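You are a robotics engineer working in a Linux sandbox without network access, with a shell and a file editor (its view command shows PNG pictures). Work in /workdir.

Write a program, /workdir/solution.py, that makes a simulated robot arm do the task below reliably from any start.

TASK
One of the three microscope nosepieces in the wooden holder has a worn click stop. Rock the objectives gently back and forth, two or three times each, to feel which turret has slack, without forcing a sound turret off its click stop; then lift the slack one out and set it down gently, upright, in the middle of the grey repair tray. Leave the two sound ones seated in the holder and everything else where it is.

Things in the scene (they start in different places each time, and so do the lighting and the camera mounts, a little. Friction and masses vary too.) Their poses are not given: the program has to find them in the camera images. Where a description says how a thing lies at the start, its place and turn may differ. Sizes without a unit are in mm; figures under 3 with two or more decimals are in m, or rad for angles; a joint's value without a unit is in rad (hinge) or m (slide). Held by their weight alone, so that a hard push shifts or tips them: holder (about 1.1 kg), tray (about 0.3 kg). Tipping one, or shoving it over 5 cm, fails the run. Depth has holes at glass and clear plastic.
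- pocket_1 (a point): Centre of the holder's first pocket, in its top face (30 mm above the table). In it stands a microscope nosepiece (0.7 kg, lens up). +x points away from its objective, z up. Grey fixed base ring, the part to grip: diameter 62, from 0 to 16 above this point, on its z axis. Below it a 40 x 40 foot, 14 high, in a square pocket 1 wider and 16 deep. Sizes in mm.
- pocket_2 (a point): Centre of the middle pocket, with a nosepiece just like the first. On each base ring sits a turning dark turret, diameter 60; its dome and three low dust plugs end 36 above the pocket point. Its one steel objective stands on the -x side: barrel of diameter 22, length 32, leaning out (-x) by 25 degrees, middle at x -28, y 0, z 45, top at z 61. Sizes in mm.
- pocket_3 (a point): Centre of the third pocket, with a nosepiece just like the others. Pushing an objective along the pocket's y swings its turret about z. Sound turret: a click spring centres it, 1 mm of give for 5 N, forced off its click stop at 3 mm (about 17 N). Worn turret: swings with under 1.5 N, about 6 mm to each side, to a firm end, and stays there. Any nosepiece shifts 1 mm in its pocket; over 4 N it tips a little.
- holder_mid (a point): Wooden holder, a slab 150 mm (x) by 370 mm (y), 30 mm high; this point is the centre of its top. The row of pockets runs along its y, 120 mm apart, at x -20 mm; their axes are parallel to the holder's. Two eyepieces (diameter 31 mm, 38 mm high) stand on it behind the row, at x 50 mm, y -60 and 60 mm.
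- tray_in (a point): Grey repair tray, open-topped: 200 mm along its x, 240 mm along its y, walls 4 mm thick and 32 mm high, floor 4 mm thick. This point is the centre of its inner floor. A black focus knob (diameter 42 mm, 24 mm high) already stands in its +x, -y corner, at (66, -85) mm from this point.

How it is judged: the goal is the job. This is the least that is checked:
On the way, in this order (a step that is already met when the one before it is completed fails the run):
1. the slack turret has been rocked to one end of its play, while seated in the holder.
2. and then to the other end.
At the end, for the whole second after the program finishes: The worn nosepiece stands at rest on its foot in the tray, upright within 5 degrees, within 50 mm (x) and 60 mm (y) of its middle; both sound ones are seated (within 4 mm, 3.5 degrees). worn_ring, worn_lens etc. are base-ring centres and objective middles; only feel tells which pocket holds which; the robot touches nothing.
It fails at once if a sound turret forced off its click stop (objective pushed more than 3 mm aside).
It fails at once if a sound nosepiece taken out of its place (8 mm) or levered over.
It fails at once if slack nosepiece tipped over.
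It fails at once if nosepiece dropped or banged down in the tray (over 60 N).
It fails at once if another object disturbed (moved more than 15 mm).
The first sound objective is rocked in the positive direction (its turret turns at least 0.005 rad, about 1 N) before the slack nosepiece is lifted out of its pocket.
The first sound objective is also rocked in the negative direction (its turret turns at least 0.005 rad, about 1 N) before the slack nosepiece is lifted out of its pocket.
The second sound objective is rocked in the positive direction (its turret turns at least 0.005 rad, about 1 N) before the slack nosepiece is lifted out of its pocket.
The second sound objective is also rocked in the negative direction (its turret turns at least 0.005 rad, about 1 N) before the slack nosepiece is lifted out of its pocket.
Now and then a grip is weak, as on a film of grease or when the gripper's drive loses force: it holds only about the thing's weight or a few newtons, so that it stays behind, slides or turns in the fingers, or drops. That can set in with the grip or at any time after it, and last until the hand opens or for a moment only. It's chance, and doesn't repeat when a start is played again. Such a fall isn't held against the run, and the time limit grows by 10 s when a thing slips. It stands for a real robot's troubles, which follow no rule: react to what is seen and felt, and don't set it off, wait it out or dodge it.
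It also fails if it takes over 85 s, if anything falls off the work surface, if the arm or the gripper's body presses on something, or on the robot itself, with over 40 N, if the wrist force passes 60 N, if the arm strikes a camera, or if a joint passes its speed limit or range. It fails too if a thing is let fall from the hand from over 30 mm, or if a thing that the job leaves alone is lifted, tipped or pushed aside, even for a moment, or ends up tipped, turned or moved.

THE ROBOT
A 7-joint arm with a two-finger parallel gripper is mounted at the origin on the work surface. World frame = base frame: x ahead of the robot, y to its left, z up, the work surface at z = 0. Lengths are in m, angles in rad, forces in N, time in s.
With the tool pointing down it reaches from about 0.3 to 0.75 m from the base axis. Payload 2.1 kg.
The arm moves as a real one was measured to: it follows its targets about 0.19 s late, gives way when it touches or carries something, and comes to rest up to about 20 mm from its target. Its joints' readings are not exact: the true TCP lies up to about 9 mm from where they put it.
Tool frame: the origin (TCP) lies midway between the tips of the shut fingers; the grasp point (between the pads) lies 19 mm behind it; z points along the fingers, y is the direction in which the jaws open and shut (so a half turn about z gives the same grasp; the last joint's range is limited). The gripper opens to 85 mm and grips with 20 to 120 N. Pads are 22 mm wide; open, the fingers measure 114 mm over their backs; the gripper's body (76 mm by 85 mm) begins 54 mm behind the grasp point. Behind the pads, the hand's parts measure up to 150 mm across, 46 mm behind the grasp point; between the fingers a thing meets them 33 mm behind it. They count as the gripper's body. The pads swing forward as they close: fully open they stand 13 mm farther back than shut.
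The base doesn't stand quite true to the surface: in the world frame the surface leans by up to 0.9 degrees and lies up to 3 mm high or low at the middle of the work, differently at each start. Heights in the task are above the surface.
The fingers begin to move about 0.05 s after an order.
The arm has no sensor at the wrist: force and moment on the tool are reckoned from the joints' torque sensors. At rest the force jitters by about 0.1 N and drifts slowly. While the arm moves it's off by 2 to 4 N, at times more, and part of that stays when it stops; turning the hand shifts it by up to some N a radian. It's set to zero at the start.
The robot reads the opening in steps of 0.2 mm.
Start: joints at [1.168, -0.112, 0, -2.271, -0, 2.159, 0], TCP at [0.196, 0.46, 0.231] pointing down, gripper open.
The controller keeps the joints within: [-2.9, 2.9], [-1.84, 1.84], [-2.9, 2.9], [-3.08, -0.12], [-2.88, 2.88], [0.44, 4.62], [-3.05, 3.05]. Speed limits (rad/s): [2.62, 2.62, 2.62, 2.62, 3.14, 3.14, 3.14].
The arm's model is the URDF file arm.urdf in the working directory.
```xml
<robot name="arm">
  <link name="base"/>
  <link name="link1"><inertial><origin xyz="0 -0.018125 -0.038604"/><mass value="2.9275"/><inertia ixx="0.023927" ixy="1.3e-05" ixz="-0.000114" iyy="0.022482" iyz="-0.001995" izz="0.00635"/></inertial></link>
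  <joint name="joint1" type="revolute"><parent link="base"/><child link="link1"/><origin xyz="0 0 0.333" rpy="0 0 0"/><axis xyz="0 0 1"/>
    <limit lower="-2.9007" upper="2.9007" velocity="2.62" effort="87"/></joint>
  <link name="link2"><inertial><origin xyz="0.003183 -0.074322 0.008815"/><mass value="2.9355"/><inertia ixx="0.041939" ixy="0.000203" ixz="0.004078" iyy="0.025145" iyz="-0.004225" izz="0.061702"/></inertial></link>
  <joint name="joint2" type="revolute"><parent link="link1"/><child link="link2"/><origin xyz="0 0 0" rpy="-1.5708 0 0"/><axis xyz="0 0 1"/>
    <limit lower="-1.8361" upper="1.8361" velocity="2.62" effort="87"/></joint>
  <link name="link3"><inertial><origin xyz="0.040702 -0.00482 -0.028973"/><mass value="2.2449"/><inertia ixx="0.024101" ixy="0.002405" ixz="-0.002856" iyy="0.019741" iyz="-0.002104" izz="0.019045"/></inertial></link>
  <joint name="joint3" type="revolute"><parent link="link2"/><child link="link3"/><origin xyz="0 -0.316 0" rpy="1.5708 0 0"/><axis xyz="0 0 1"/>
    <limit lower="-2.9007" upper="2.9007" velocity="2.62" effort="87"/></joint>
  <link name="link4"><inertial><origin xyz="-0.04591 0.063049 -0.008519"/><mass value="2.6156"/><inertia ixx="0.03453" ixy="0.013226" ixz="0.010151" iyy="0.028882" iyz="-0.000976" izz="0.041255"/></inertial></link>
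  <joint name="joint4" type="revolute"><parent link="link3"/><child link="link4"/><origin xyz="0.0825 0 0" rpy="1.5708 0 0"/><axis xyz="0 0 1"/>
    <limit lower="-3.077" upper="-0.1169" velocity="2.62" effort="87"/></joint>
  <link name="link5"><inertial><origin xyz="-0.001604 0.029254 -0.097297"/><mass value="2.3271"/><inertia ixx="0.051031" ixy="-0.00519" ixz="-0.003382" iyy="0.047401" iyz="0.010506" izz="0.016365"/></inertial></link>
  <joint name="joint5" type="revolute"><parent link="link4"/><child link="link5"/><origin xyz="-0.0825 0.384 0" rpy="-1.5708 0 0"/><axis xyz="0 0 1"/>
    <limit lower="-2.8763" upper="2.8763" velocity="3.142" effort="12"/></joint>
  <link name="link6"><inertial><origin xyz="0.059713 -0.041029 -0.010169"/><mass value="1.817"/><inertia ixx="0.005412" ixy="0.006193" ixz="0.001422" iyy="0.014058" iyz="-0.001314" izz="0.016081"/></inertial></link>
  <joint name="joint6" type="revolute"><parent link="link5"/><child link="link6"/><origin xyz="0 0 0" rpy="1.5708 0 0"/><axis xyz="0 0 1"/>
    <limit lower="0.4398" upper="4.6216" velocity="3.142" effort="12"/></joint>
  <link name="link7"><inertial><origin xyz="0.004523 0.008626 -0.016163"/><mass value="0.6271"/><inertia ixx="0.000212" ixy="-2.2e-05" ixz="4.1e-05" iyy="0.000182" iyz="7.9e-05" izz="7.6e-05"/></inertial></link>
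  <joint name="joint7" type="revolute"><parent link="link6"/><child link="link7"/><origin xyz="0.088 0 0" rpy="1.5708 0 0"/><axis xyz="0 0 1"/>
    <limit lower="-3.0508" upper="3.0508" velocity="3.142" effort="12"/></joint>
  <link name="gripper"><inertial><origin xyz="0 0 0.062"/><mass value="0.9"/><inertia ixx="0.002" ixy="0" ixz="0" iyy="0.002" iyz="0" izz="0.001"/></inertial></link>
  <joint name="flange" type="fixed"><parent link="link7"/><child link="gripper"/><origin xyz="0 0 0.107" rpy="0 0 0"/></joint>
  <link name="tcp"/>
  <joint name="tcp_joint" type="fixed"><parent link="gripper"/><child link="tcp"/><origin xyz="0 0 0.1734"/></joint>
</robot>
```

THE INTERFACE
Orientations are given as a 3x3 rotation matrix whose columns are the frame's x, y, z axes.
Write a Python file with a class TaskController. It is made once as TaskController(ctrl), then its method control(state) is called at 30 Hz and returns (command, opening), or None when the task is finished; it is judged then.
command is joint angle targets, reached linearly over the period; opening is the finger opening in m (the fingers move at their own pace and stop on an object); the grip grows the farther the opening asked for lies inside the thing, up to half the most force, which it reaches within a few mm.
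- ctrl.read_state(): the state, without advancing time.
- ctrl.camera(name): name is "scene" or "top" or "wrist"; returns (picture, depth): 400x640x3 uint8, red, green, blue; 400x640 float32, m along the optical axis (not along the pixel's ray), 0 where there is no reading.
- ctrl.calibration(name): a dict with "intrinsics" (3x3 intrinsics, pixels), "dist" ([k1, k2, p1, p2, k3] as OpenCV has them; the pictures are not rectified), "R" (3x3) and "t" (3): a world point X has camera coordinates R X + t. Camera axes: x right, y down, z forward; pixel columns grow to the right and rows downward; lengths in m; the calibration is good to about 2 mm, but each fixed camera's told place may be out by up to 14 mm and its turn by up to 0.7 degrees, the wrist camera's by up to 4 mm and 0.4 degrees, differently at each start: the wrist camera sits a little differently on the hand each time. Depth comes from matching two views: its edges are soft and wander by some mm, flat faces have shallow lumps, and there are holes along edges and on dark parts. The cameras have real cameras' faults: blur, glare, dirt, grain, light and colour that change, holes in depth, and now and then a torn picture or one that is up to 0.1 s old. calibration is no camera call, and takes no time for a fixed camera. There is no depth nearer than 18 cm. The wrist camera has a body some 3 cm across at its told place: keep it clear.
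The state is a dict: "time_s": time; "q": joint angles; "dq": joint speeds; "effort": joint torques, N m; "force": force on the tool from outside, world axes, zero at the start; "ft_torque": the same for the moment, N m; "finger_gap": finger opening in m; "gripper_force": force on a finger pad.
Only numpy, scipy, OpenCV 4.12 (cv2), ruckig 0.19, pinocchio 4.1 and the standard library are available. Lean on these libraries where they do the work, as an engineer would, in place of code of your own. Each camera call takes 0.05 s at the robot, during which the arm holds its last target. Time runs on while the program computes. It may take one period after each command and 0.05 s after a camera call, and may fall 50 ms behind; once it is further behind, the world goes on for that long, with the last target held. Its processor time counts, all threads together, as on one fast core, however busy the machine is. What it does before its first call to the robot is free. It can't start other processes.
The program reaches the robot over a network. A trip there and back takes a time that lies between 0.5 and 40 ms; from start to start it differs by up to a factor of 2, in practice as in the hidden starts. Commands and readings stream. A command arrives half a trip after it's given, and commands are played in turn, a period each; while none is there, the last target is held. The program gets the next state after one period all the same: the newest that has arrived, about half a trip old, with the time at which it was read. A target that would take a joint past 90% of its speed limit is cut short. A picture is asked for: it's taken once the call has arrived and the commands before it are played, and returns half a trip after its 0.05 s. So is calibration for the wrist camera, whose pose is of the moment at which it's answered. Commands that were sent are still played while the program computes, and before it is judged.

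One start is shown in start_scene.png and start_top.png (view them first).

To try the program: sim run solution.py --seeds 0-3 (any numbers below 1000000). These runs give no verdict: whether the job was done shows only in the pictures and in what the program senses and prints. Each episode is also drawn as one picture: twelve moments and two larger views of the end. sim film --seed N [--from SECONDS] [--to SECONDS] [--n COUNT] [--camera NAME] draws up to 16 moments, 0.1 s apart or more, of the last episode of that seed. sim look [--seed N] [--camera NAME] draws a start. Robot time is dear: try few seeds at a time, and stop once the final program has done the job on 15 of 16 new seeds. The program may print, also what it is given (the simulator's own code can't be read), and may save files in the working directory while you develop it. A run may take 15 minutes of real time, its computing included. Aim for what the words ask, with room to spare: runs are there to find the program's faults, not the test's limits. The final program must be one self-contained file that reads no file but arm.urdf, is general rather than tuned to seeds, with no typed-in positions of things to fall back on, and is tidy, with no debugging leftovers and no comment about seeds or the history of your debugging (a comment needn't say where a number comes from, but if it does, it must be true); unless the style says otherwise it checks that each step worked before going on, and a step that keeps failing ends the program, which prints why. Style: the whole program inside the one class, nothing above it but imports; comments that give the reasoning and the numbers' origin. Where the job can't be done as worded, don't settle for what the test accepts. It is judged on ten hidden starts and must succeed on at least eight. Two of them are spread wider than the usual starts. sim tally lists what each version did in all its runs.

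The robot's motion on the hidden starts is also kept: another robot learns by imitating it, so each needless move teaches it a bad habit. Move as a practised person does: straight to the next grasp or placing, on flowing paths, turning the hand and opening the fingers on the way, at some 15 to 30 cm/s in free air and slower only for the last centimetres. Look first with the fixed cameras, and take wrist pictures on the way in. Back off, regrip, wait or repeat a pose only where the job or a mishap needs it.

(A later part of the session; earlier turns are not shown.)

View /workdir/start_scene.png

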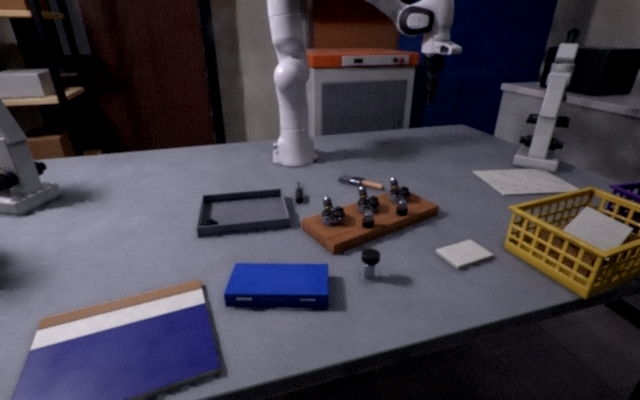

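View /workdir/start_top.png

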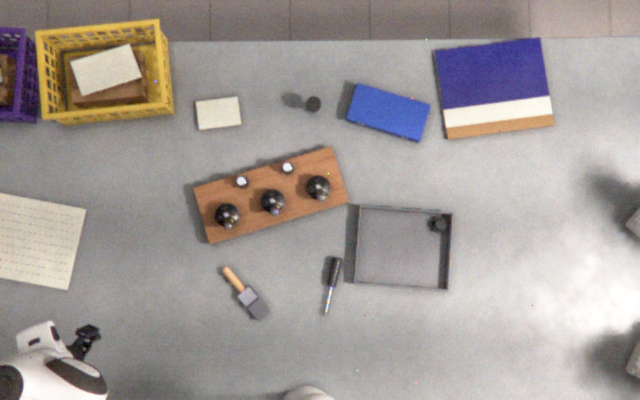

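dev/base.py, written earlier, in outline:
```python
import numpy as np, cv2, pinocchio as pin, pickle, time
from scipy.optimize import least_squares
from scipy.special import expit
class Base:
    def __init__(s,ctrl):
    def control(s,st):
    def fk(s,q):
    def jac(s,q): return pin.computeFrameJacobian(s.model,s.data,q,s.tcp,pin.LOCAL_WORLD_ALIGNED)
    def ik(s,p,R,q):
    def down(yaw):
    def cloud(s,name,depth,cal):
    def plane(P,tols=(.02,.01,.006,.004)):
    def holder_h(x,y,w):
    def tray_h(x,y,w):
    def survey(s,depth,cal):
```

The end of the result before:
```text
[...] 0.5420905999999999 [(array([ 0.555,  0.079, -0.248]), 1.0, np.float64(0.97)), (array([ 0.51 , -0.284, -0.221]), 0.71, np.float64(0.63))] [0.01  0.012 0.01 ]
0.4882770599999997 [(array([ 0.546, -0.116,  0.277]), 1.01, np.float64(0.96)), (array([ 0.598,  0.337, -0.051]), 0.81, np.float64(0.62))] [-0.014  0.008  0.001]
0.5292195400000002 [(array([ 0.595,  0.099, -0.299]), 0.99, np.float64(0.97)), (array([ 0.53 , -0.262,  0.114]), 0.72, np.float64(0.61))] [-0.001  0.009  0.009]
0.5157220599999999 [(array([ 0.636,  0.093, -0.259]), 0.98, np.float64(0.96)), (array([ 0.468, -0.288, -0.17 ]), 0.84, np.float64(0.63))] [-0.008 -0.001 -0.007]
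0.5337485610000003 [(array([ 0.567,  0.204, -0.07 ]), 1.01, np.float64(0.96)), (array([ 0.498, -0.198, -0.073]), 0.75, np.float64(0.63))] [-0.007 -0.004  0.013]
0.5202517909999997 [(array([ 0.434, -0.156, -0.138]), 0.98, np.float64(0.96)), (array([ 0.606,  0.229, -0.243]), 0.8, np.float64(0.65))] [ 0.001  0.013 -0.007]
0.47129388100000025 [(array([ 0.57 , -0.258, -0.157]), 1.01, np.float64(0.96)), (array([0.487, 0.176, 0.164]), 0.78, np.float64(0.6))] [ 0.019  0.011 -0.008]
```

```bash
cd /workdir; (cat dev/base.py; cat <<'E'
class TaskController(Base):
    def move(s,p,yaw,T,fb=0):
        p0,y0=s.p.copy(),s.yaw; n=int(T*30)
        for i in range(1,n+1):
            u=i/n; u=u**3*(10-15*u+6*u*u)
            s.p=p0+(p-p0)*u; s.yaw=y0+(yaw-y0)*u
            yield s.step(fb)
    def step(s,fb):
        s.q=s.ik(s.p,s.down(s.yaw),s.q); s.hist.append(s.q)
        if fb: s.I+=fb/30*(s.hist[-6]-s.st['q'])
        return s.q+s.I
    def hold(s,T,fb=0):
        for i in range(int(T*30)): yield s.step(fb)
    def snap(s):
        im=s.ctrl.camera('wrist');cal=s.ctrl.calibration('wrist');s.pics.append((im,cal,s.ctrl.read_state()))
    def run(s):
        im=s.ctrl.camera('top');cal=s.ctrl.calibration('top')
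        ((H,_,_),(Tr,_,_)),c=s.survey(im[1],cal); print(H,Tr)
        s.q=s.st['q'].copy(); s.p,R=s.fk(s.q); s.yaw=np.arctan2(R[1,0],R[0,0]); s.I=np.zeros(7); s.hist=[s.q]*10
        ex=np.array([np.cos(H[2]),np.sin(H[2]),0]);ey=np.array([-ex[1],ex[0],0]);ez=np.array([0,0,1.])
        o=np.r_[H[:2],.03]
        s.tag='go'
        yield from s.move(o-.05*ex+.12*ey+.13*ez,H[2],2.2)
        yield from s.hold(1); s.snap()
        s.tag='int'
        yield from s.hold(1.5,3); s.snap()
        c0=s.p.copy()
        for v in(.01,.03):
            s.tag=f'tri{v}'
            for sg,d in((1,.02),(-1,.04),(1,.04),(-1,.02)):
                for i in range(int(d/v*30)):
                    s.p=s.p+sg*v*ey/30; yield s.step(0)
            yield from s.hold(.5)
        s.tag='down'
        yield from s.move(o-.05*ex+.12*ey+.075*ez,H[2],1,3)
        yield from s.hold(1,3); s.snap()
        s.tag='fing'
        s.opening=.03; yield from s.hold(1); s.snap()
        s.opening=.0; yield from s.hold(1); s.snap()
        s.opening=.085; yield from s.hold(1)
E
) > dev/e1.py; sim run dev/e1.py --seeds 0-1
cat > dev/plot.py <<'E'
import numpy as np,cv2
COL=[(0,0,220),(0,150,0),(220,0,0),(0,150,220),(200,0,200),(150,150,0),(0,0,0)]
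def plot(t,panels,fn='m.png',W=1700,Hh=220):
    ims=[]
    for name,Y in panels:
        Y=np.asarray(Y,float).reshape(len(t),-1); im=np.full((Hh,W,3),255,np.uint8); lo,hi=np.nanmin(Y),np.nanmax(Y); hi+=1e-9
        X=(60+(t-t[0])/(t[-1]-t[0])*(W-70)).astype(int); f=lambda y:(Hh-15-(y-lo)/(hi-lo)*(Hh-30))
        stp=10**np.floor(np.log10((hi-lo)/2)); stp*=1 if (hi-lo)/stp<8 else 2
        for g in np.arange(np.ceil(lo/stp),hi/stp)*stp:
            cv2.line(im,(60,int(f(g))),(W,int(f(g))),(220,)*3); cv2.putText(im,f'{g:.4g}',(2,int(f(g))+4),0,.4,(0,0,0))
        for g in np.arange(np.ceil(t[0]),t[-1]):
            x=int(60+(g-t[0])/(t[-1]-t[0])*(W-70)); cv2.line(im,(x,0),(x,Hh),(220,)*3); cv2.putText(im,f'{g:.0f}',(x,Hh-2),0,.4,(0,0,0))
        for k in range(Y.shape[1]): cv2.polylines(im,[np.c_[X,f(Y[:,k])].astype(np.int32)],False,COL[k],1,cv2.LINE_AA)
        cv2.putText(im,name,(70,14),0,.5,(0,0,0)); ims.append(im)
    cv2.imwrite(fn,np.vstack(ims))
E
cat > dev/t2.py <<'E'
import sys,glob;sys.path.insert(0,'dev')
from base import *
from plot import *
class B(Base):
    def run(s): yield
b=B(None)
L,pics=pickle.load(open(sorted(glob.glob('dev/data/run*'))[int(sys.argv[1])],'rb'))
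g=lambda k:np.array([l[k] for l in L])
t=g('time_s');P=np.array([b.fk(q)[0] for q in g('q')]);C=np.array([b.fk(q)[0] for q in g('cmd')])
R=b.fk(L[-1]['cmd'])[1]@np.diag([1,-1,-1]); k=t>float(sys.argv[2])
i0=np.argmax(k)
plot(t[k],[('y mm',np.c_[((P-P[i0])@R)[k,1],((C-P[i0])@R)[k,1]]*1e3),('cmd-pos',((C-P)@R)[k]*1e3),('F',(g('force')@R)[k]),('M',(g('ft_torque')@R)[k]),('dq err mrad',(g('cmd')-g('q'))[k]*1e3),('gap',np.c_[g('finger_gap'),g('op')][k]*1e3),('gf',g('gripper_force')[k])])
if pics:
  cv2.imwrite('m2.png',np.vstack([np.hstack([p[0][0][...,::-1],cv2.applyColorMap((np.clip((b.cloud('wrist',p[0][1],p[1])[...,2]+.01)/.11,0,1)*255*(p[0][1]>0)).astype(np.uint8),cv2.COLORMAP_TURBO)]) for p in pics[:5]]))
E
python3 dev/t2.py -1 3
```

View /workdir/m.png

View /workdir/m2.png

```text
seed 0: ran (28.72 s, 0.12 s of it while the program computed)
  peaks (forces smoothed over 0.04 s; joint_speed as a share of its limit): {'wrist_N': 0.9, 'joint_speed': 0.28}
  printed:
    [ 0.59490492  0.09925696 -0.29907892] [ 0.53020357 -0.26240645  0.11359039]
seed 1: ran (28.72 s, 0.12 s of it while the program computed)
  peaks (forces smoothed over 0.04 s; joint_speed as a share of its limit): {'wrist_N': 1.16, 'joint_speed': 0.44}
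  printed:
    [ 0.54561615 -0.11568852  0.2765963 ] [ 0.59784176  0.33719388 -0.05103594]
seed 0 drawn, picture: /workdir/pics/film_10_0.png
seed 1 drawn, picture: /workdir/pics/film_10_1.png
2 run
```

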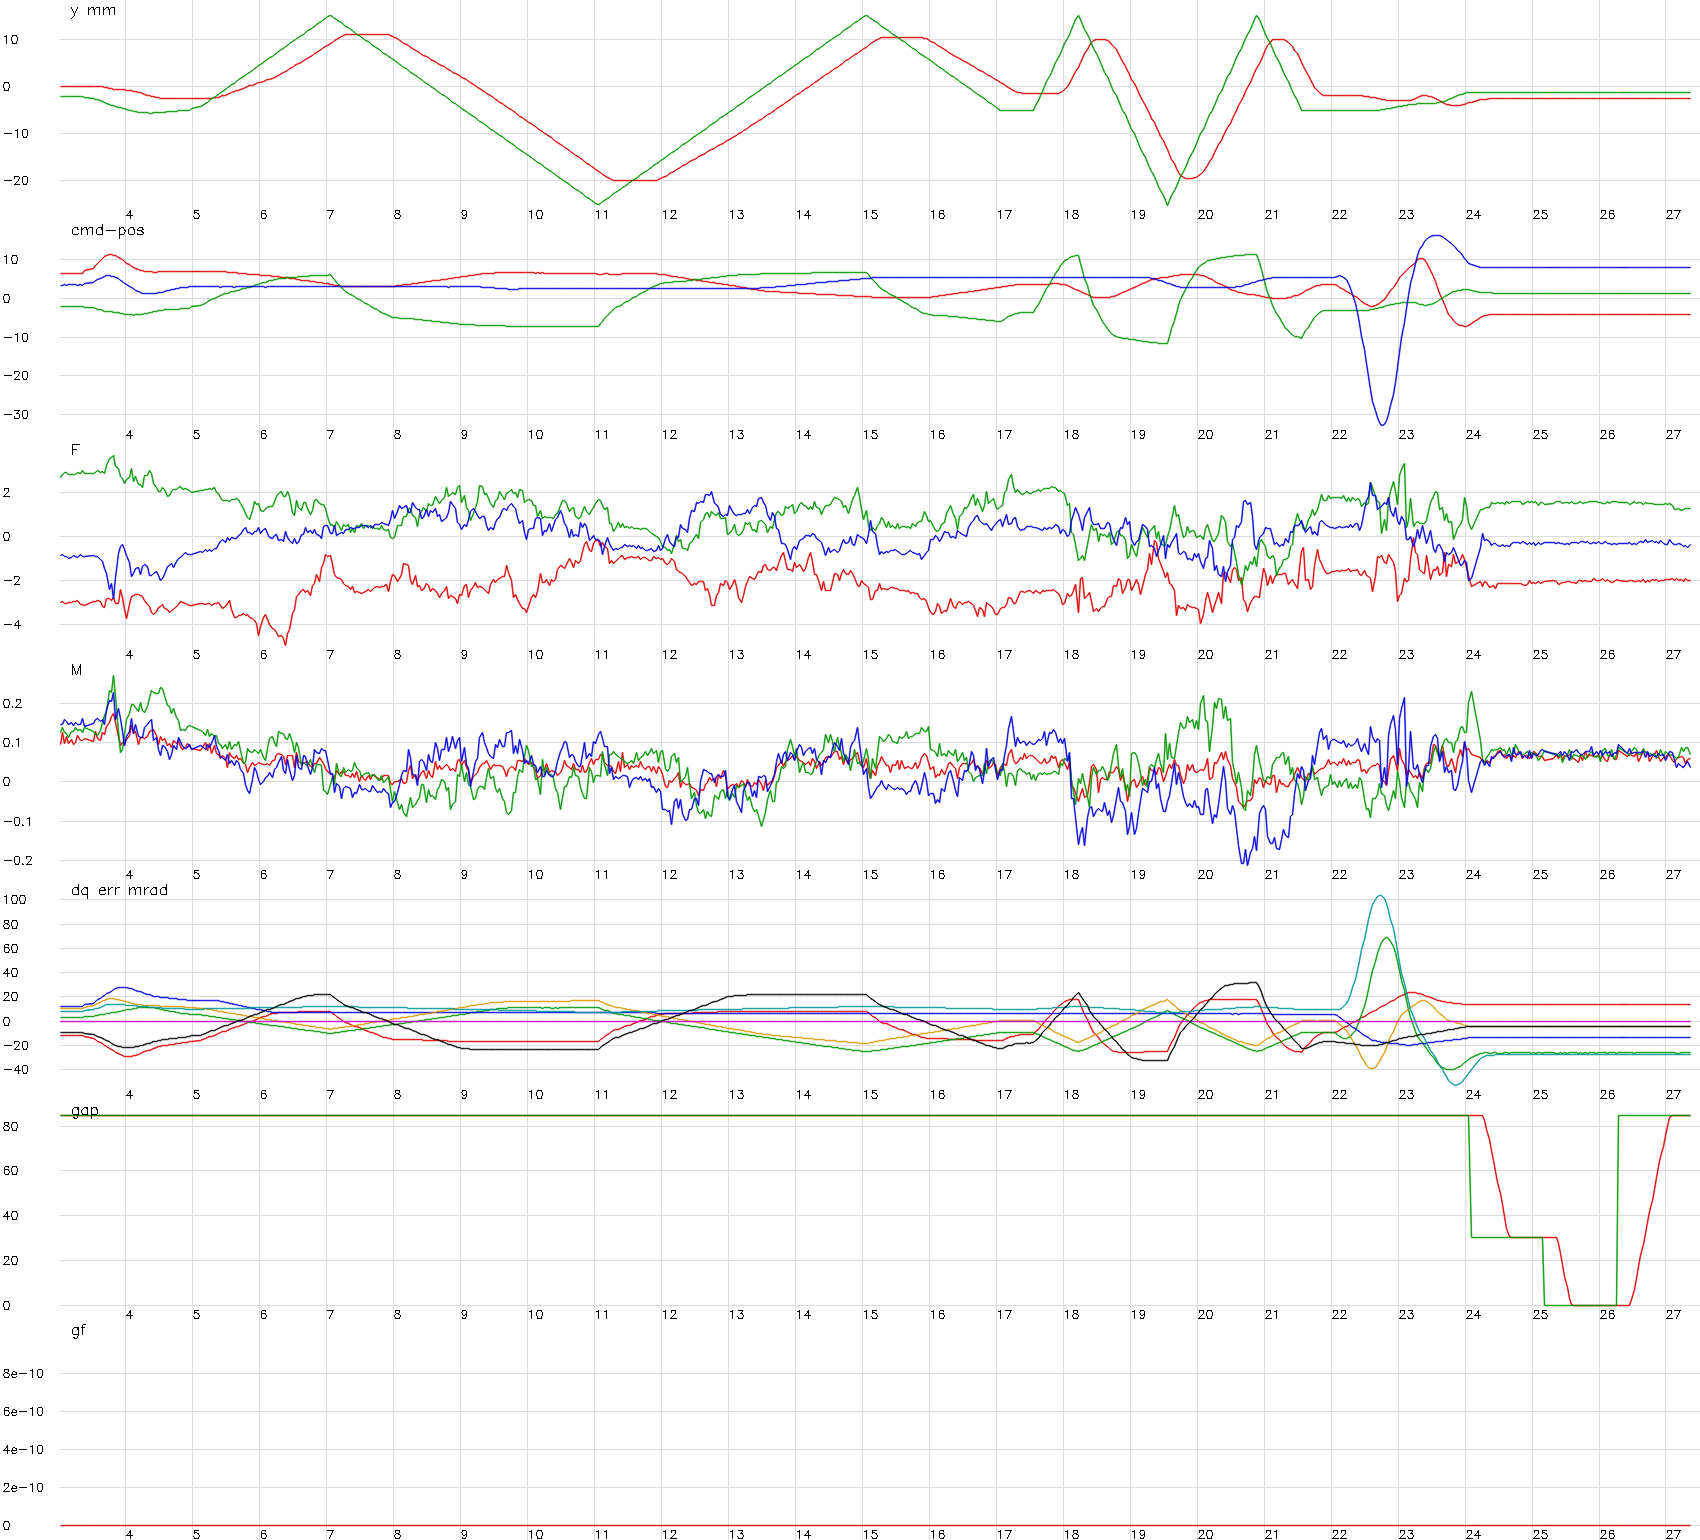

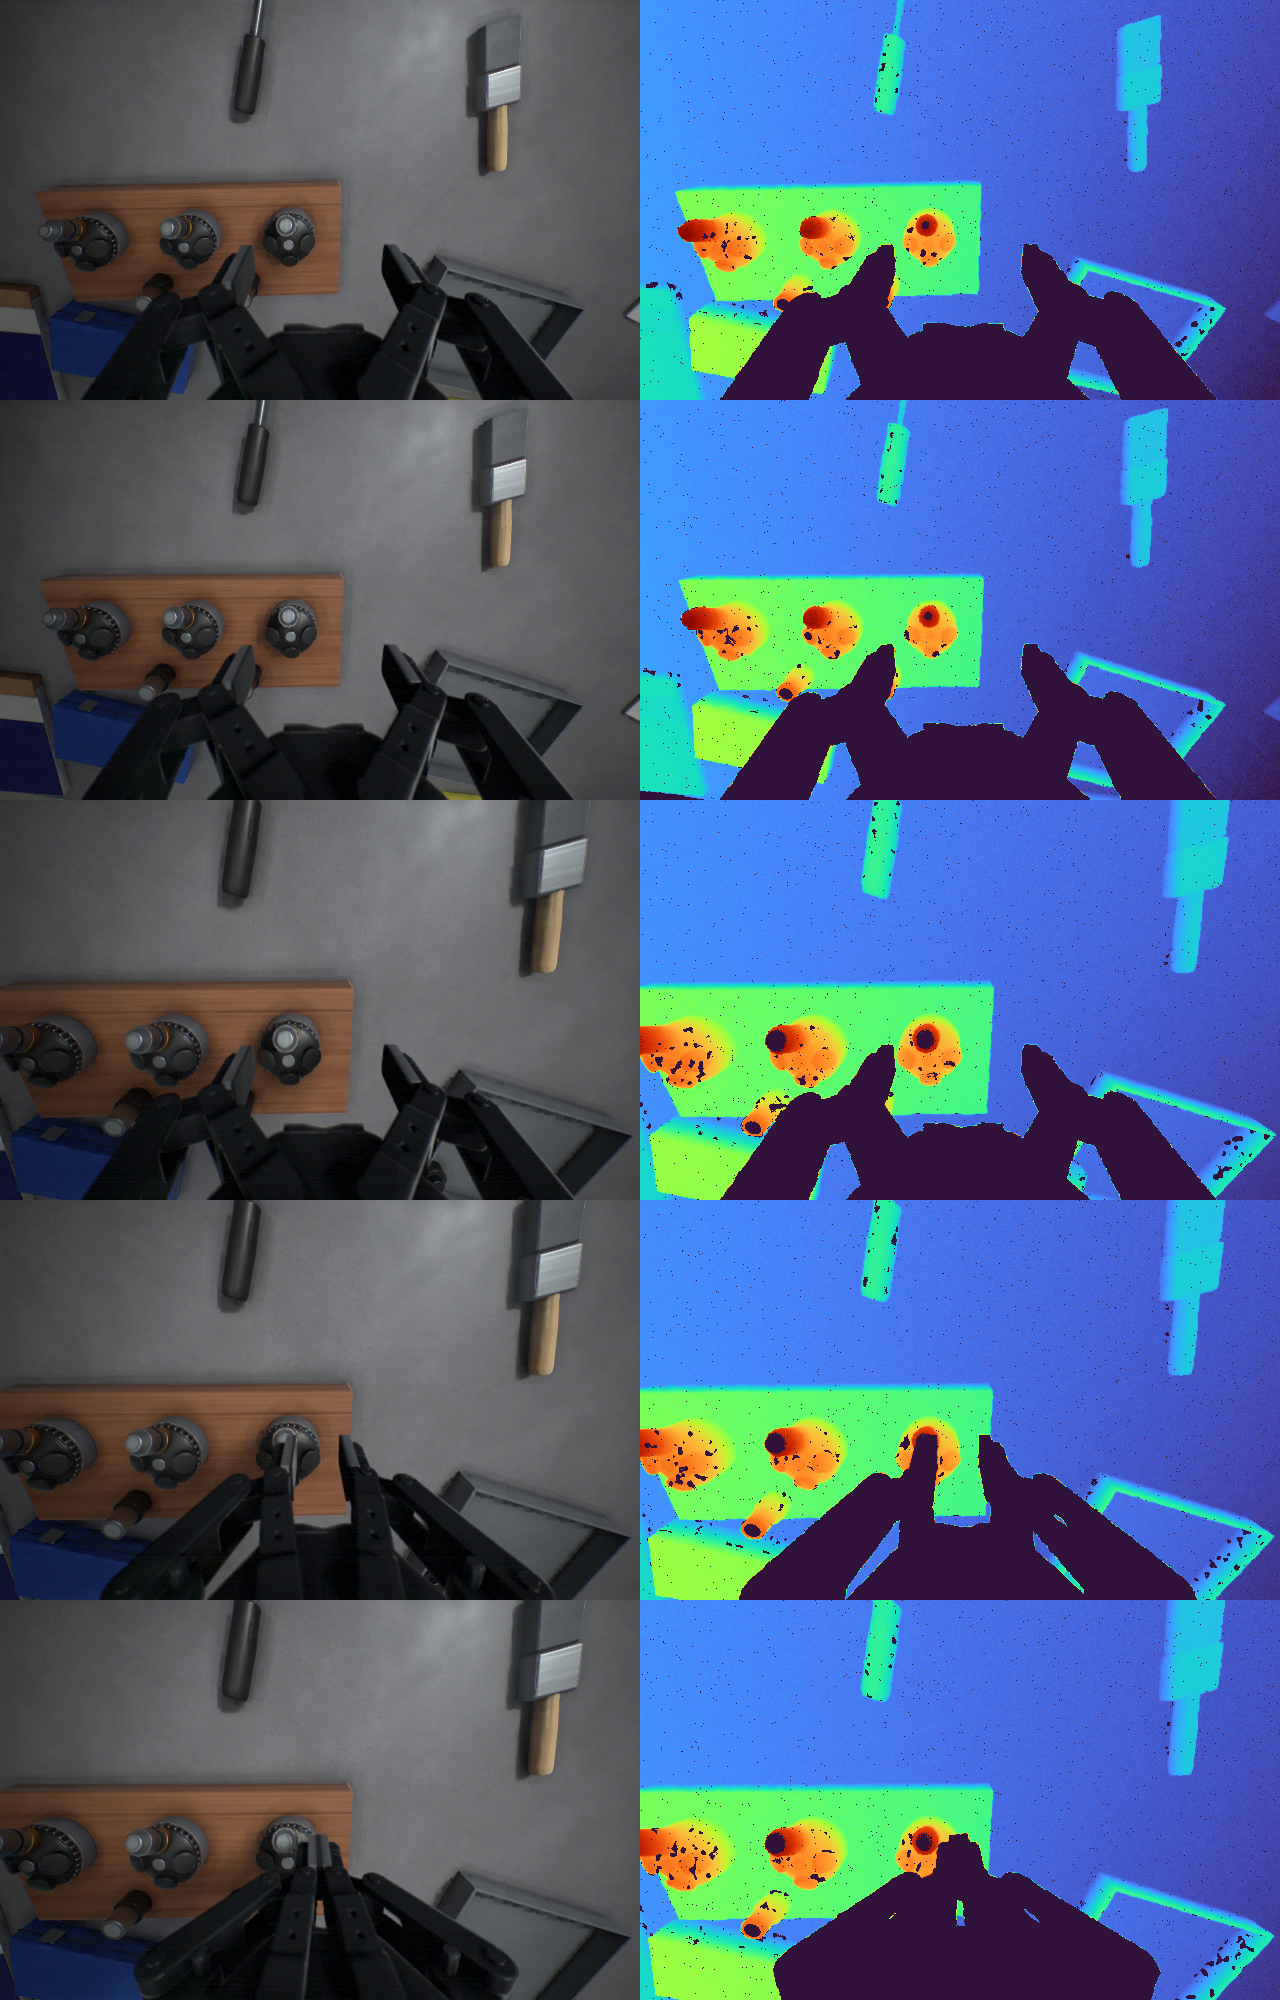

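```bash
cd /workdir; cat > dev/t3.py <<'E'
import sys,glob;sys.path.insert(0,'dev')
from base import *
from scipy.spatial.transform import Rotation as Rot
class B(Base):
    def run(s): yield
b=B(None)
def cyl(r,z,R,z0,z1):
    a=r-R; c=np.maximum(z0-z,z-z1); return np.minimum(np.maximum(a,c),0)+np.hypot(np.maximum(a,0),np.maximum(c,0))
def sdf(Q):
    x,y,z=Q.T
    a=np.c_[abs(x)-.075,abs(y)-.185,z]; d=np.minimum(a.max(1),0)+np.linalg.norm(np.maximum(a,0),axis=1)
    yy=y-np.clip(np.round(y/.12),-1,1)*.12; xx=x+.02
    d=np.minimum(d,cyl(np.hypot(xx,yy),z,.0305-.008,-.1,.033-.008)-.008)
    c,s=np.cos(.436),np.sin(.436); al=-(xx+.028)*s+(z-.045)*c; r=np.hypot((xx+.028)*c+(z-.045)*s,yy)
    d=np.minimum(d,cyl(r,al,.011,-.03,.016))
    d=np.minimum(d,cyl(np.hypot(x-.05,abs(y)-.06),z,.0155,-.1,.038))
    return np.minimum(d,z+.03)
out=[]
for f,H in zip(sorted(glob.glob('dev/data/run*')),[None]*2):
    L,pics=pickle.load(open(f,'rb')); pe,Re=b.fk(L[-1]['q']); yaw=np.arctan2(Re[1,0],Re[0,0])
    R0=Rot.from_rotvec([0,0,yaw]).as_matrix(); o=pe-R0@[-.05,.12,.075]
    for im,cal,st in pics[:3]:
        P=b.cloud('wrist',im[1],cal)[im[1]>0]; Q=(P-o)@R0; k=(abs(Q[:,0])<.11)&(abs(Q[:,1])<.22); Q=Q[k]
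        tf=lambda p,Q:(Q-p[:3])@Rot.from_rotvec(p[3:]).as_matrix()
        p=np.zeros(6)
        for sc in(.01,.003,.0015): p=least_squares(lambda p:sdf(tf(p,Q[::9])),p,loss='cauchy',f_scale=sc,x_scale=[1,1,1,8,8,8]).x
        print((p[:3]*1e3).round(1),np.degrees(p[3:]).round(2),np.median(abs(sdf(tf(p,Q)))).round(5), 'table',np.median(tf(p,Q)[tf(p,Q)[:,2]<-.02,2]).round(4))
        W=tf(p,Q)
        img=np.full((400,1500,3),255,np.uint8)
        for j,y0 in enumerate((.12,0,-.12)):
            w=W[abs(W[:,1]-y0)<.004]; u=((w[:,0]+.09)*2500+j*500).astype(int).clip(0,1499); v=(300-w[:,2]*2500).astype(int).clip(0,399); img[v,u]=0
            gx,gz=np.meshgrid(np.arange(500)/2500-.09,(300-np.arange(400))/2500); dd=sdf(np.c_[gx.ravel(),np.full(gx.size,y0),gz.ravel()]).reshape(400,500)
            img[:,j*500:j*500+500][abs(dd)<.0002]=(0,0,255)
        out.append(img)
cv2.imwrite('m.png',np.vstack([out[i] for i in(0,2,3,5)]))
cv2.imwrite('m2.png',cv2.resize(pics[2][0][0][150:330,0:360,::-1],None,fx=4,fy=4,interpolation=2)*2)
for f in sorted(glob.glob('dev/data/grab*')):
    d=pickle.load(open(f,'rb'))['wrist'][0][1]; m=cv2.morphologyEx((d==0).astype(np.uint8),cv2.MORPH_OPEN,np.ones((3,3)))
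    n,lab=cv2.connectedComponents(m); m=lab==lab[395,320]; o=[]
    for sl in(slice(200,320),slice(320,440)):
        v=np.argmax(m[:,sl].sum(1)>2); u=np.nonzero(m[v:v+10,sl])[1].mean()+sl.start; o+=[v,round(u,1)]
    print(o)
E
python3 dev/t3.py
cat > dev/t4.py <<'E'
import sys,glob;sys.path.insert(0,'dev')
from base import *
np.set_printoptions(precision=4,suppress=True,linewidth=150)
for f in sorted(glob.glob('dev/data/run*')):
  L,pics=pickle.load(open(f,'rb')); g=lambda k:np.array([l[k] for l in L]); t=g('time_s');q=g('q');c=g('cmd');dq=g('dq');ddq=np.gradient(dq,t,axis=0)
  print(np.diff(t)[:20])
  for j in range(7):
    k=abs(dq[:,j])>.01
    if k.sum()<10: continue
    A=np.c_[dq[:,j],np.sign(dq[:,j]),ddq[:,j],np.ones(len(t))][k]; e=(c-q)[k,j]; w=np.linalg.lstsq(A,e,rcond=None)[0]; print(j,k.sum(),w,(A@w-e).std().round(4))
E
python3 dev/t4.py
```

View /workdir/m.png

View /workdir/m2.png

```text
[ 3.4 -7.6 12.8] [-0.25 -1.16  0.6 ] 0.00052 table -0.0299
[ 3.6 -7.8 12.8] [-0.26 -1.19  0.56] 0.00053 table -0.0299
[ 1.3 -7.  12.2] [-0.32 -0.95  0.69] 0.00049 table -0.0299
[ 10.3 -31.8   4.3] [-1.03  0.23 -0.1 ] 0.00051 table -0.03
[ 10.3 -31.9   4.3] [-1.03  0.21 -0.12] 0.00051 table -0.0299
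[  9.4 -29.3   4. ] [-0.86  0.36  0.02] 0.00047 table -0.03
[np.int64(243), np.float64(247.8), np.int64(242), np.float64(397.8)]
[np.int64(246), np.float64(249.9), np.int64(246), np.float64(396.1)]
[np.int64(245), np.float64(244.3), np.int64(244), np.float64(392.1)]
[np.int64(245), np.float64(251.2), np.int64(245), np.float64(398.4)]
[np.int64(237), np.float64(250.8), np.int64(237), np.float64(394.2)]
[np.int64(245), np.float64(248.9), np.int64(243), np.float64(400.1)]
[np.int64(236), np.float64(249.5), np.int64(236), np.float64(397.0)]
[np.int64(242), np.float64(247.0), np.int64(242), np.float64(394.5)]
[0.225  0.0333 0.0334 0.0333 0.0333 0.0334 0.0333 0.0333 0.0334 0.0333 0.0333 0.0334 0.0333 0.0333 0.0334 0.0333 0.0333 0.0334 0.0333 0.0333]
0 417 [ 0.2251  0.0054  0.0273 -0.0036] 0.0037
1 272 [ 0.2618  0.018   0.0333 -0.0091] 0.0051
2 59 [ 1.1996 -0.0019  0.0256  0.0096] 0.0074
3 375 [0.2438 0.0217 0.0316 0.0063] 0.0074
5 97 [ 0.2336  0.0188  0.0279 -0.0098] 0.0051
6 224 [ 0.269   0.014   0.0259 -0.0007] 0.0022
[0.225  0.0333 0.0334 0.0333 0.0333 0.0334 0.0333 0.0333 0.0334 0.0333 0.0333 0.0334 0.0333 0.0333 0.0334 0.0333 0.0333 0.0334 0.0333 0.0333]
0 466 [ 0.2279  0.0079  0.0261 -0.0043] 0.0039
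1 111 [ 0.2427  0.0194  0.0383 -0.0125] 0.0095
2 78 [0.1858 0.0098 0.0194 0.0051] 0.01
3 151 [ 0.2697  0.0105  0.0388 -0.0008] 0.0109
5 102 [ 0.2172  0.0219  0.032  -0.0056] 0.0064
6 286 [ 0.1826  0.0174  0.0252 -0.0004] 0.0026
```

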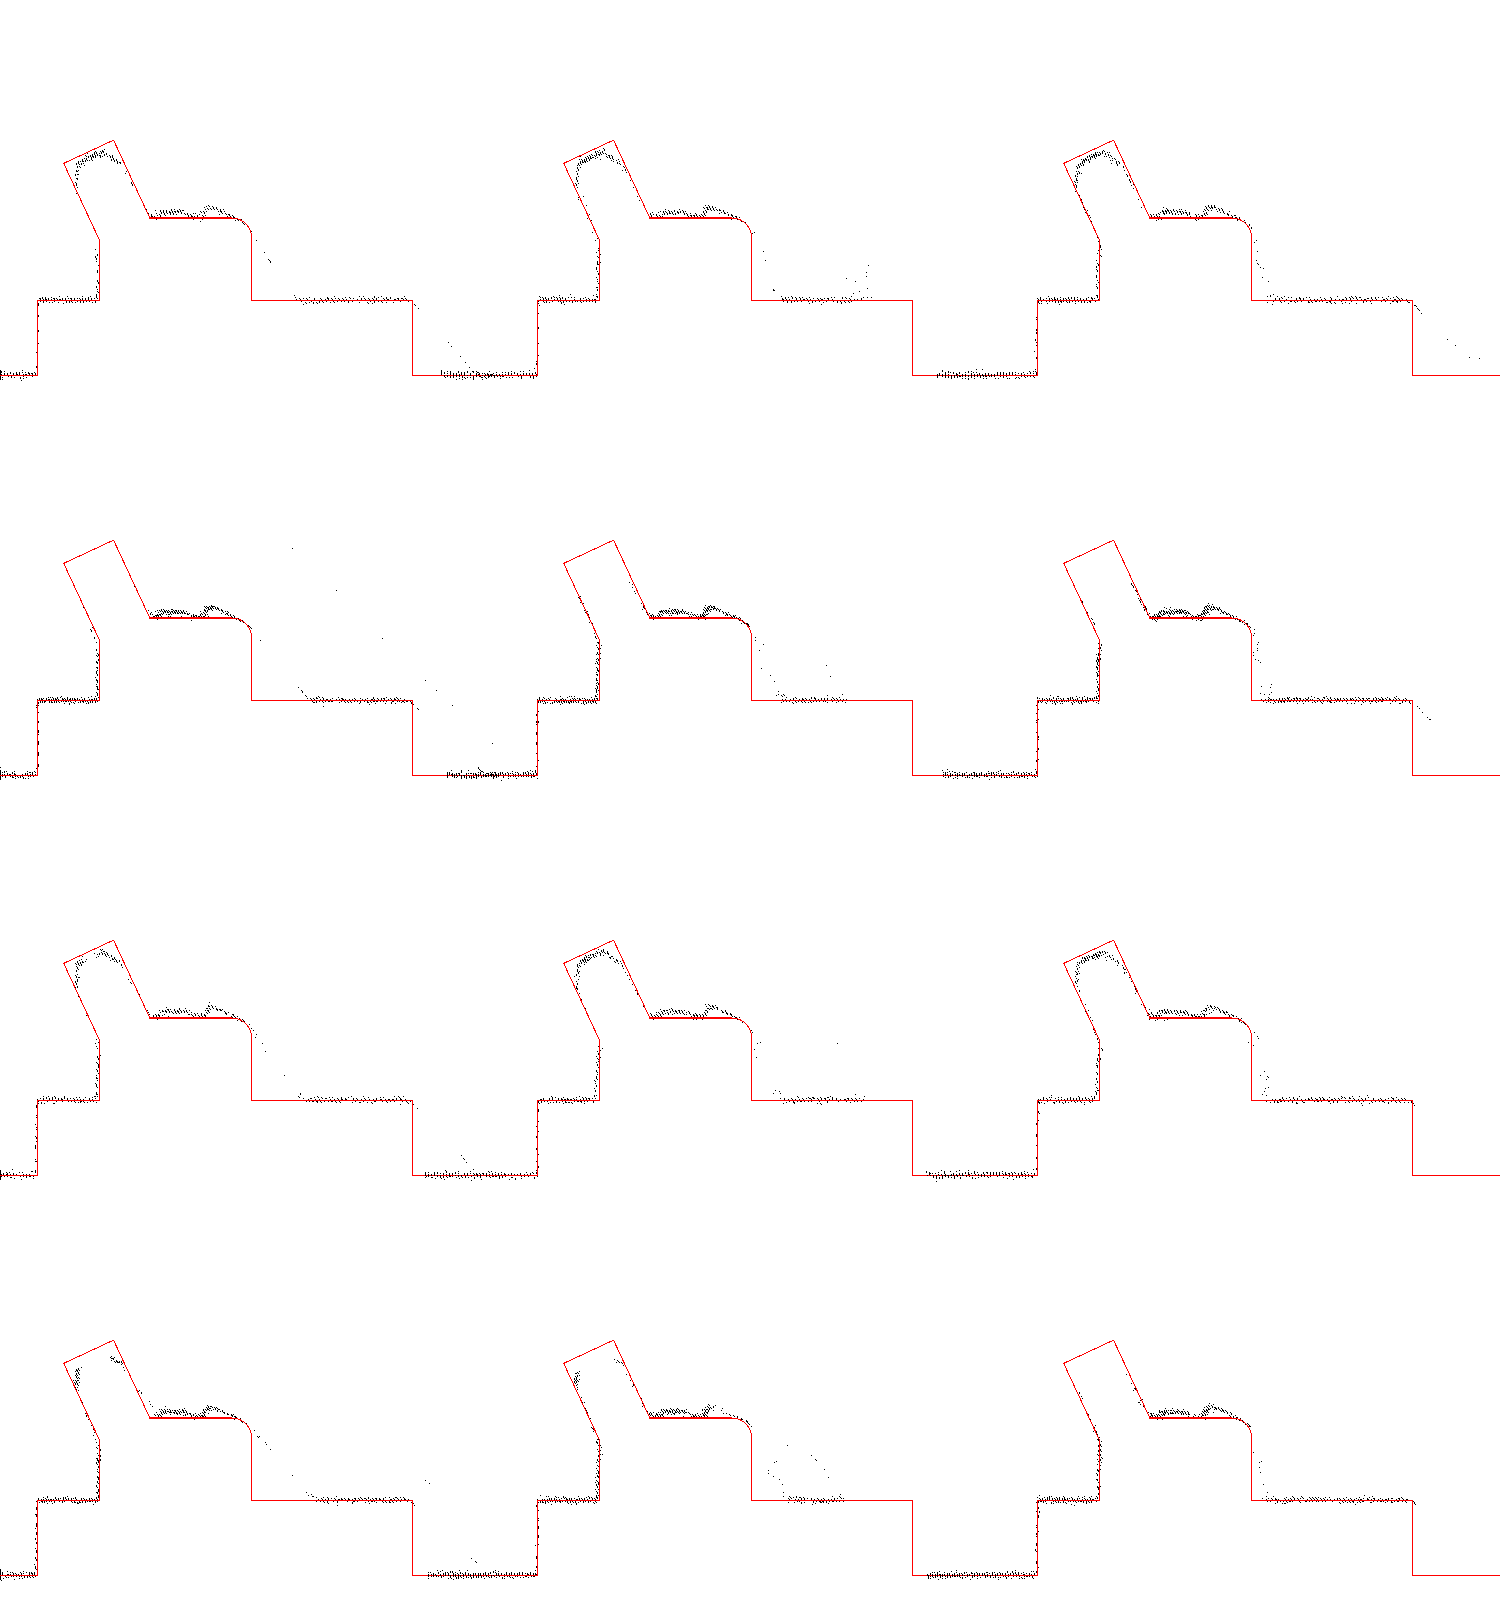

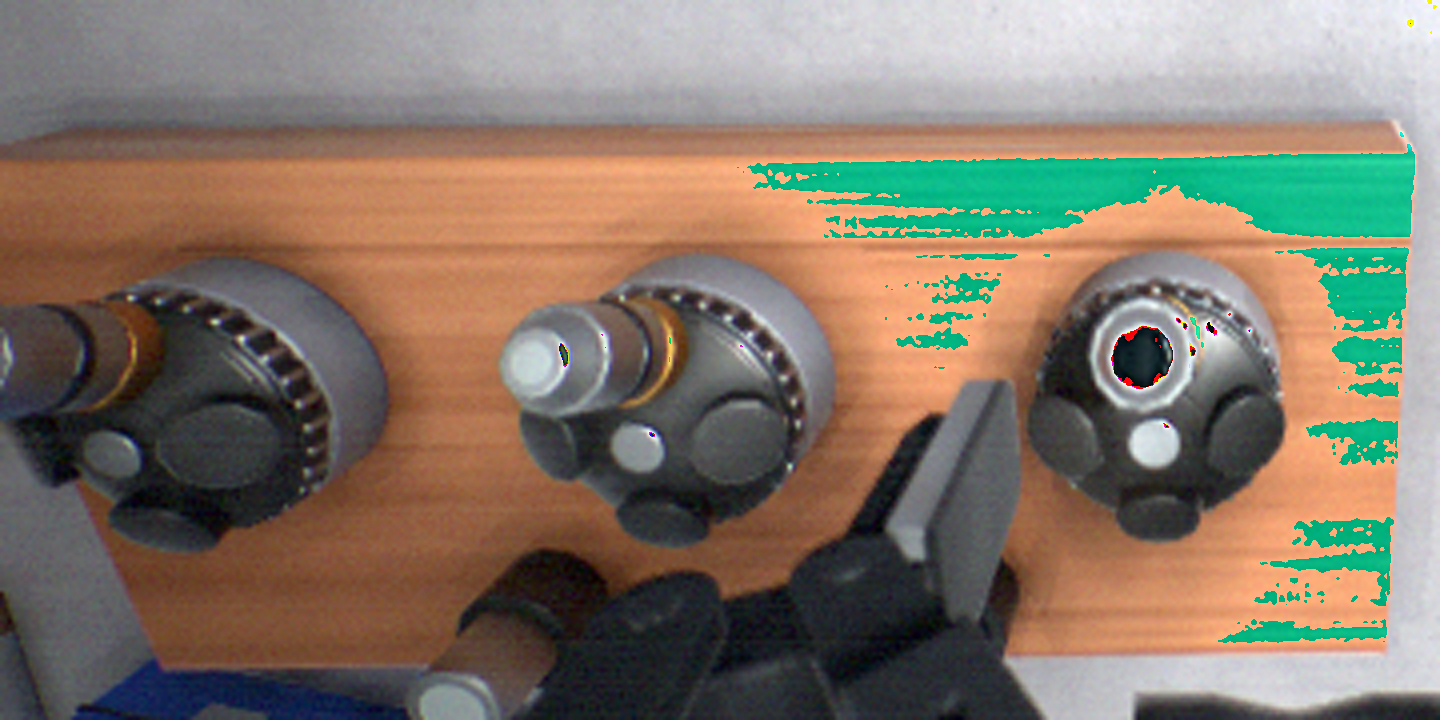

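```bash
cd /workdir; cat >> dev/base.py <<'E'
from scipy.spatial.transform import Rotation as Rot
def cyl(r,z,R,z0,z1):
    a=r-R; c=np.maximum(z0-z,z-z1); return np.minimum(np.maximum(a,c),0)+np.hypot(np.maximum(a,0),np.maximum(c,0))
def sdf(Q):
    x,y,z=Q.T
    a=np.c_[abs(x)-.075,abs(y)-.185,z]; d=np.minimum(a.max(1),0)+np.linalg.norm(np.maximum(a,0),axis=1)
    yy=y-np.clip(np.round(y/.12),-1,1)*.12; xx=x+.02
    d=np.minimum(d,cyl(np.hypot(xx,yy),z,.0305-.008,-.1,.035-.008)-.008)
    c,s=np.cos(.436),np.sin(.436); al=-(xx+.028)*s+(z-.045)*c; r=np.hypot((xx+.028)*c+(z-.045)*s,yy)
    d=np.minimum(d,cyl(r,al,.011,-.03,.013))
    d=np.minimum(d,cyl(np.hypot(x-.05,abs(y)-.06),z,.0155,-.1,.038))
    return np.minimum(d,z+.03)
def fit(P,o,R0):
    Q=(P-o)@R0; k=(abs(Q[:,0])<.11)&(abs(Q[:,1])<.22); Q=Q[k][::17]
    tf=lambda p,Q:(Q-p[:3])@Rot.from_rotvec(p[3:]).as_matrix()
    p=np.zeros(6)
    for sc in(.01,.002): p=least_squares(lambda p:sdf(tf(p,Q)),p,loss='cauchy',f_scale=sc,x_scale=[1,1,1,8,8,8],ftol=1e-4).x
    print('fit',(p[:3]*1e3).round(1),np.degrees(p[3:]).round(2),np.median(abs(sdf(tf(p,Q)))).round(5))
    return o+R0@p[:3],R0@Rot.from_rotvec(p[3:]).as_matrix()
E
(cat dev/base.py; sed -n '/^class TaskController/,/^    def run/p' dev/e1.py; cat <<'E'
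        im=s.ctrl.camera('top');cal=s.ctrl.calibration('top')
        ((H,_,_),(Tr,_,_)),c=s.survey(im[1],cal); print(H,Tr)
        s.q=s.st['q'].copy(); s.p,R=s.fk(s.q); s.yaw=np.arctan2(R[1,0],R[0,0]); s.I=np.zeros(7); s.hist=[s.q]*10
        R=Rot.from_rotvec([0,0,H[2]]).as_matrix(); o=np.r_[H[:2],.03]
        yield from s.move(o+R@[-.05,.12,.13],H[2],2)
        yield from s.hold(.6); s.snap()
        im,cal,_=s.pics[-1]; o,R=fit(s.cloud('wrist',im[1],cal)[im[1]>0],o,R)
        for d in ([0,.03,0],[0,-.03,0],[.03,0,0],[-.03,0,0],[0,0,.03],[0,0,-.03]):
            for i in range(2): s.p=s.p+R@d/2; yield s.step(0)
            yield from s.hold(.8)
        s.opening=.05
        for y in (.12,0):
            s.opening=.05
            yield from s.move(o+R@[-.05,y,.085],H[2],1)
            yield from s.hold(.8,2)
            yield from s.move(o+R@[-.05,y,.043],H[2],1)
            yield from s.hold(1,2); s.opening=.036; yield from s.hold(.3,2); s.snap()
            im,cal,_=s.pics[-1]; fit(s.cloud('wrist',im[1],cal)[im[1]>0],o,R)
            print('at',(s.fk(s.st['q'])[0]-o)@R)
            f0=s.st['force']@R[:,1]; pc=s.p.copy()
            for sg in (1,-1,1,-1):
                for i in range(150):
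                    s.p=s.p+sg*.015*R[:,1]/30; yield s.step(0)
                    if -sg*(s.st['force']@R[:,1]-f0)>4.5: break
                yield from s.hold(.4)
            yield from s.move(pc,H[2],.5)
            s.opening=.05
            yield from s.move(o+R@[-.05,y,.09],H[2],.7)
E
) > dev/e2.py; sim run dev/e2.py --seeds 0-0; python3 dev/t2.py -1 2.5
```

View /workdir/m.png

```text
seed 0: ran (48.64 s, 0.18 s of it while the program computed)
  peaks (forces smoothed over 0.04 s; joint_speed as a share of its limit): {'wrist_N': 8.4, 'joint_speed': 0.3}
  printed:
    [ 0.59490492  0.09925696 -0.29907892] [ 0.53020357 -0.26240645  0.11359039]
    fit [ 4.4 -7.1 12.5] [-0.23 -1.16  0.9 ] 0.00051
    fit [-1.6  2.  -0.7] [0.08 0.1  0.14] 0.00049
    at [-0.05112669  0.11886323  0.043084  ]
    fit [-3.3  1.3 -2.4] [-0.06  0.23  0.22] 0.00045
    at [-0.0490939   0.0004598   0.04228515]
seed 0 drawn, picture: /workdir/pics/film_11_0.png
1 run
```

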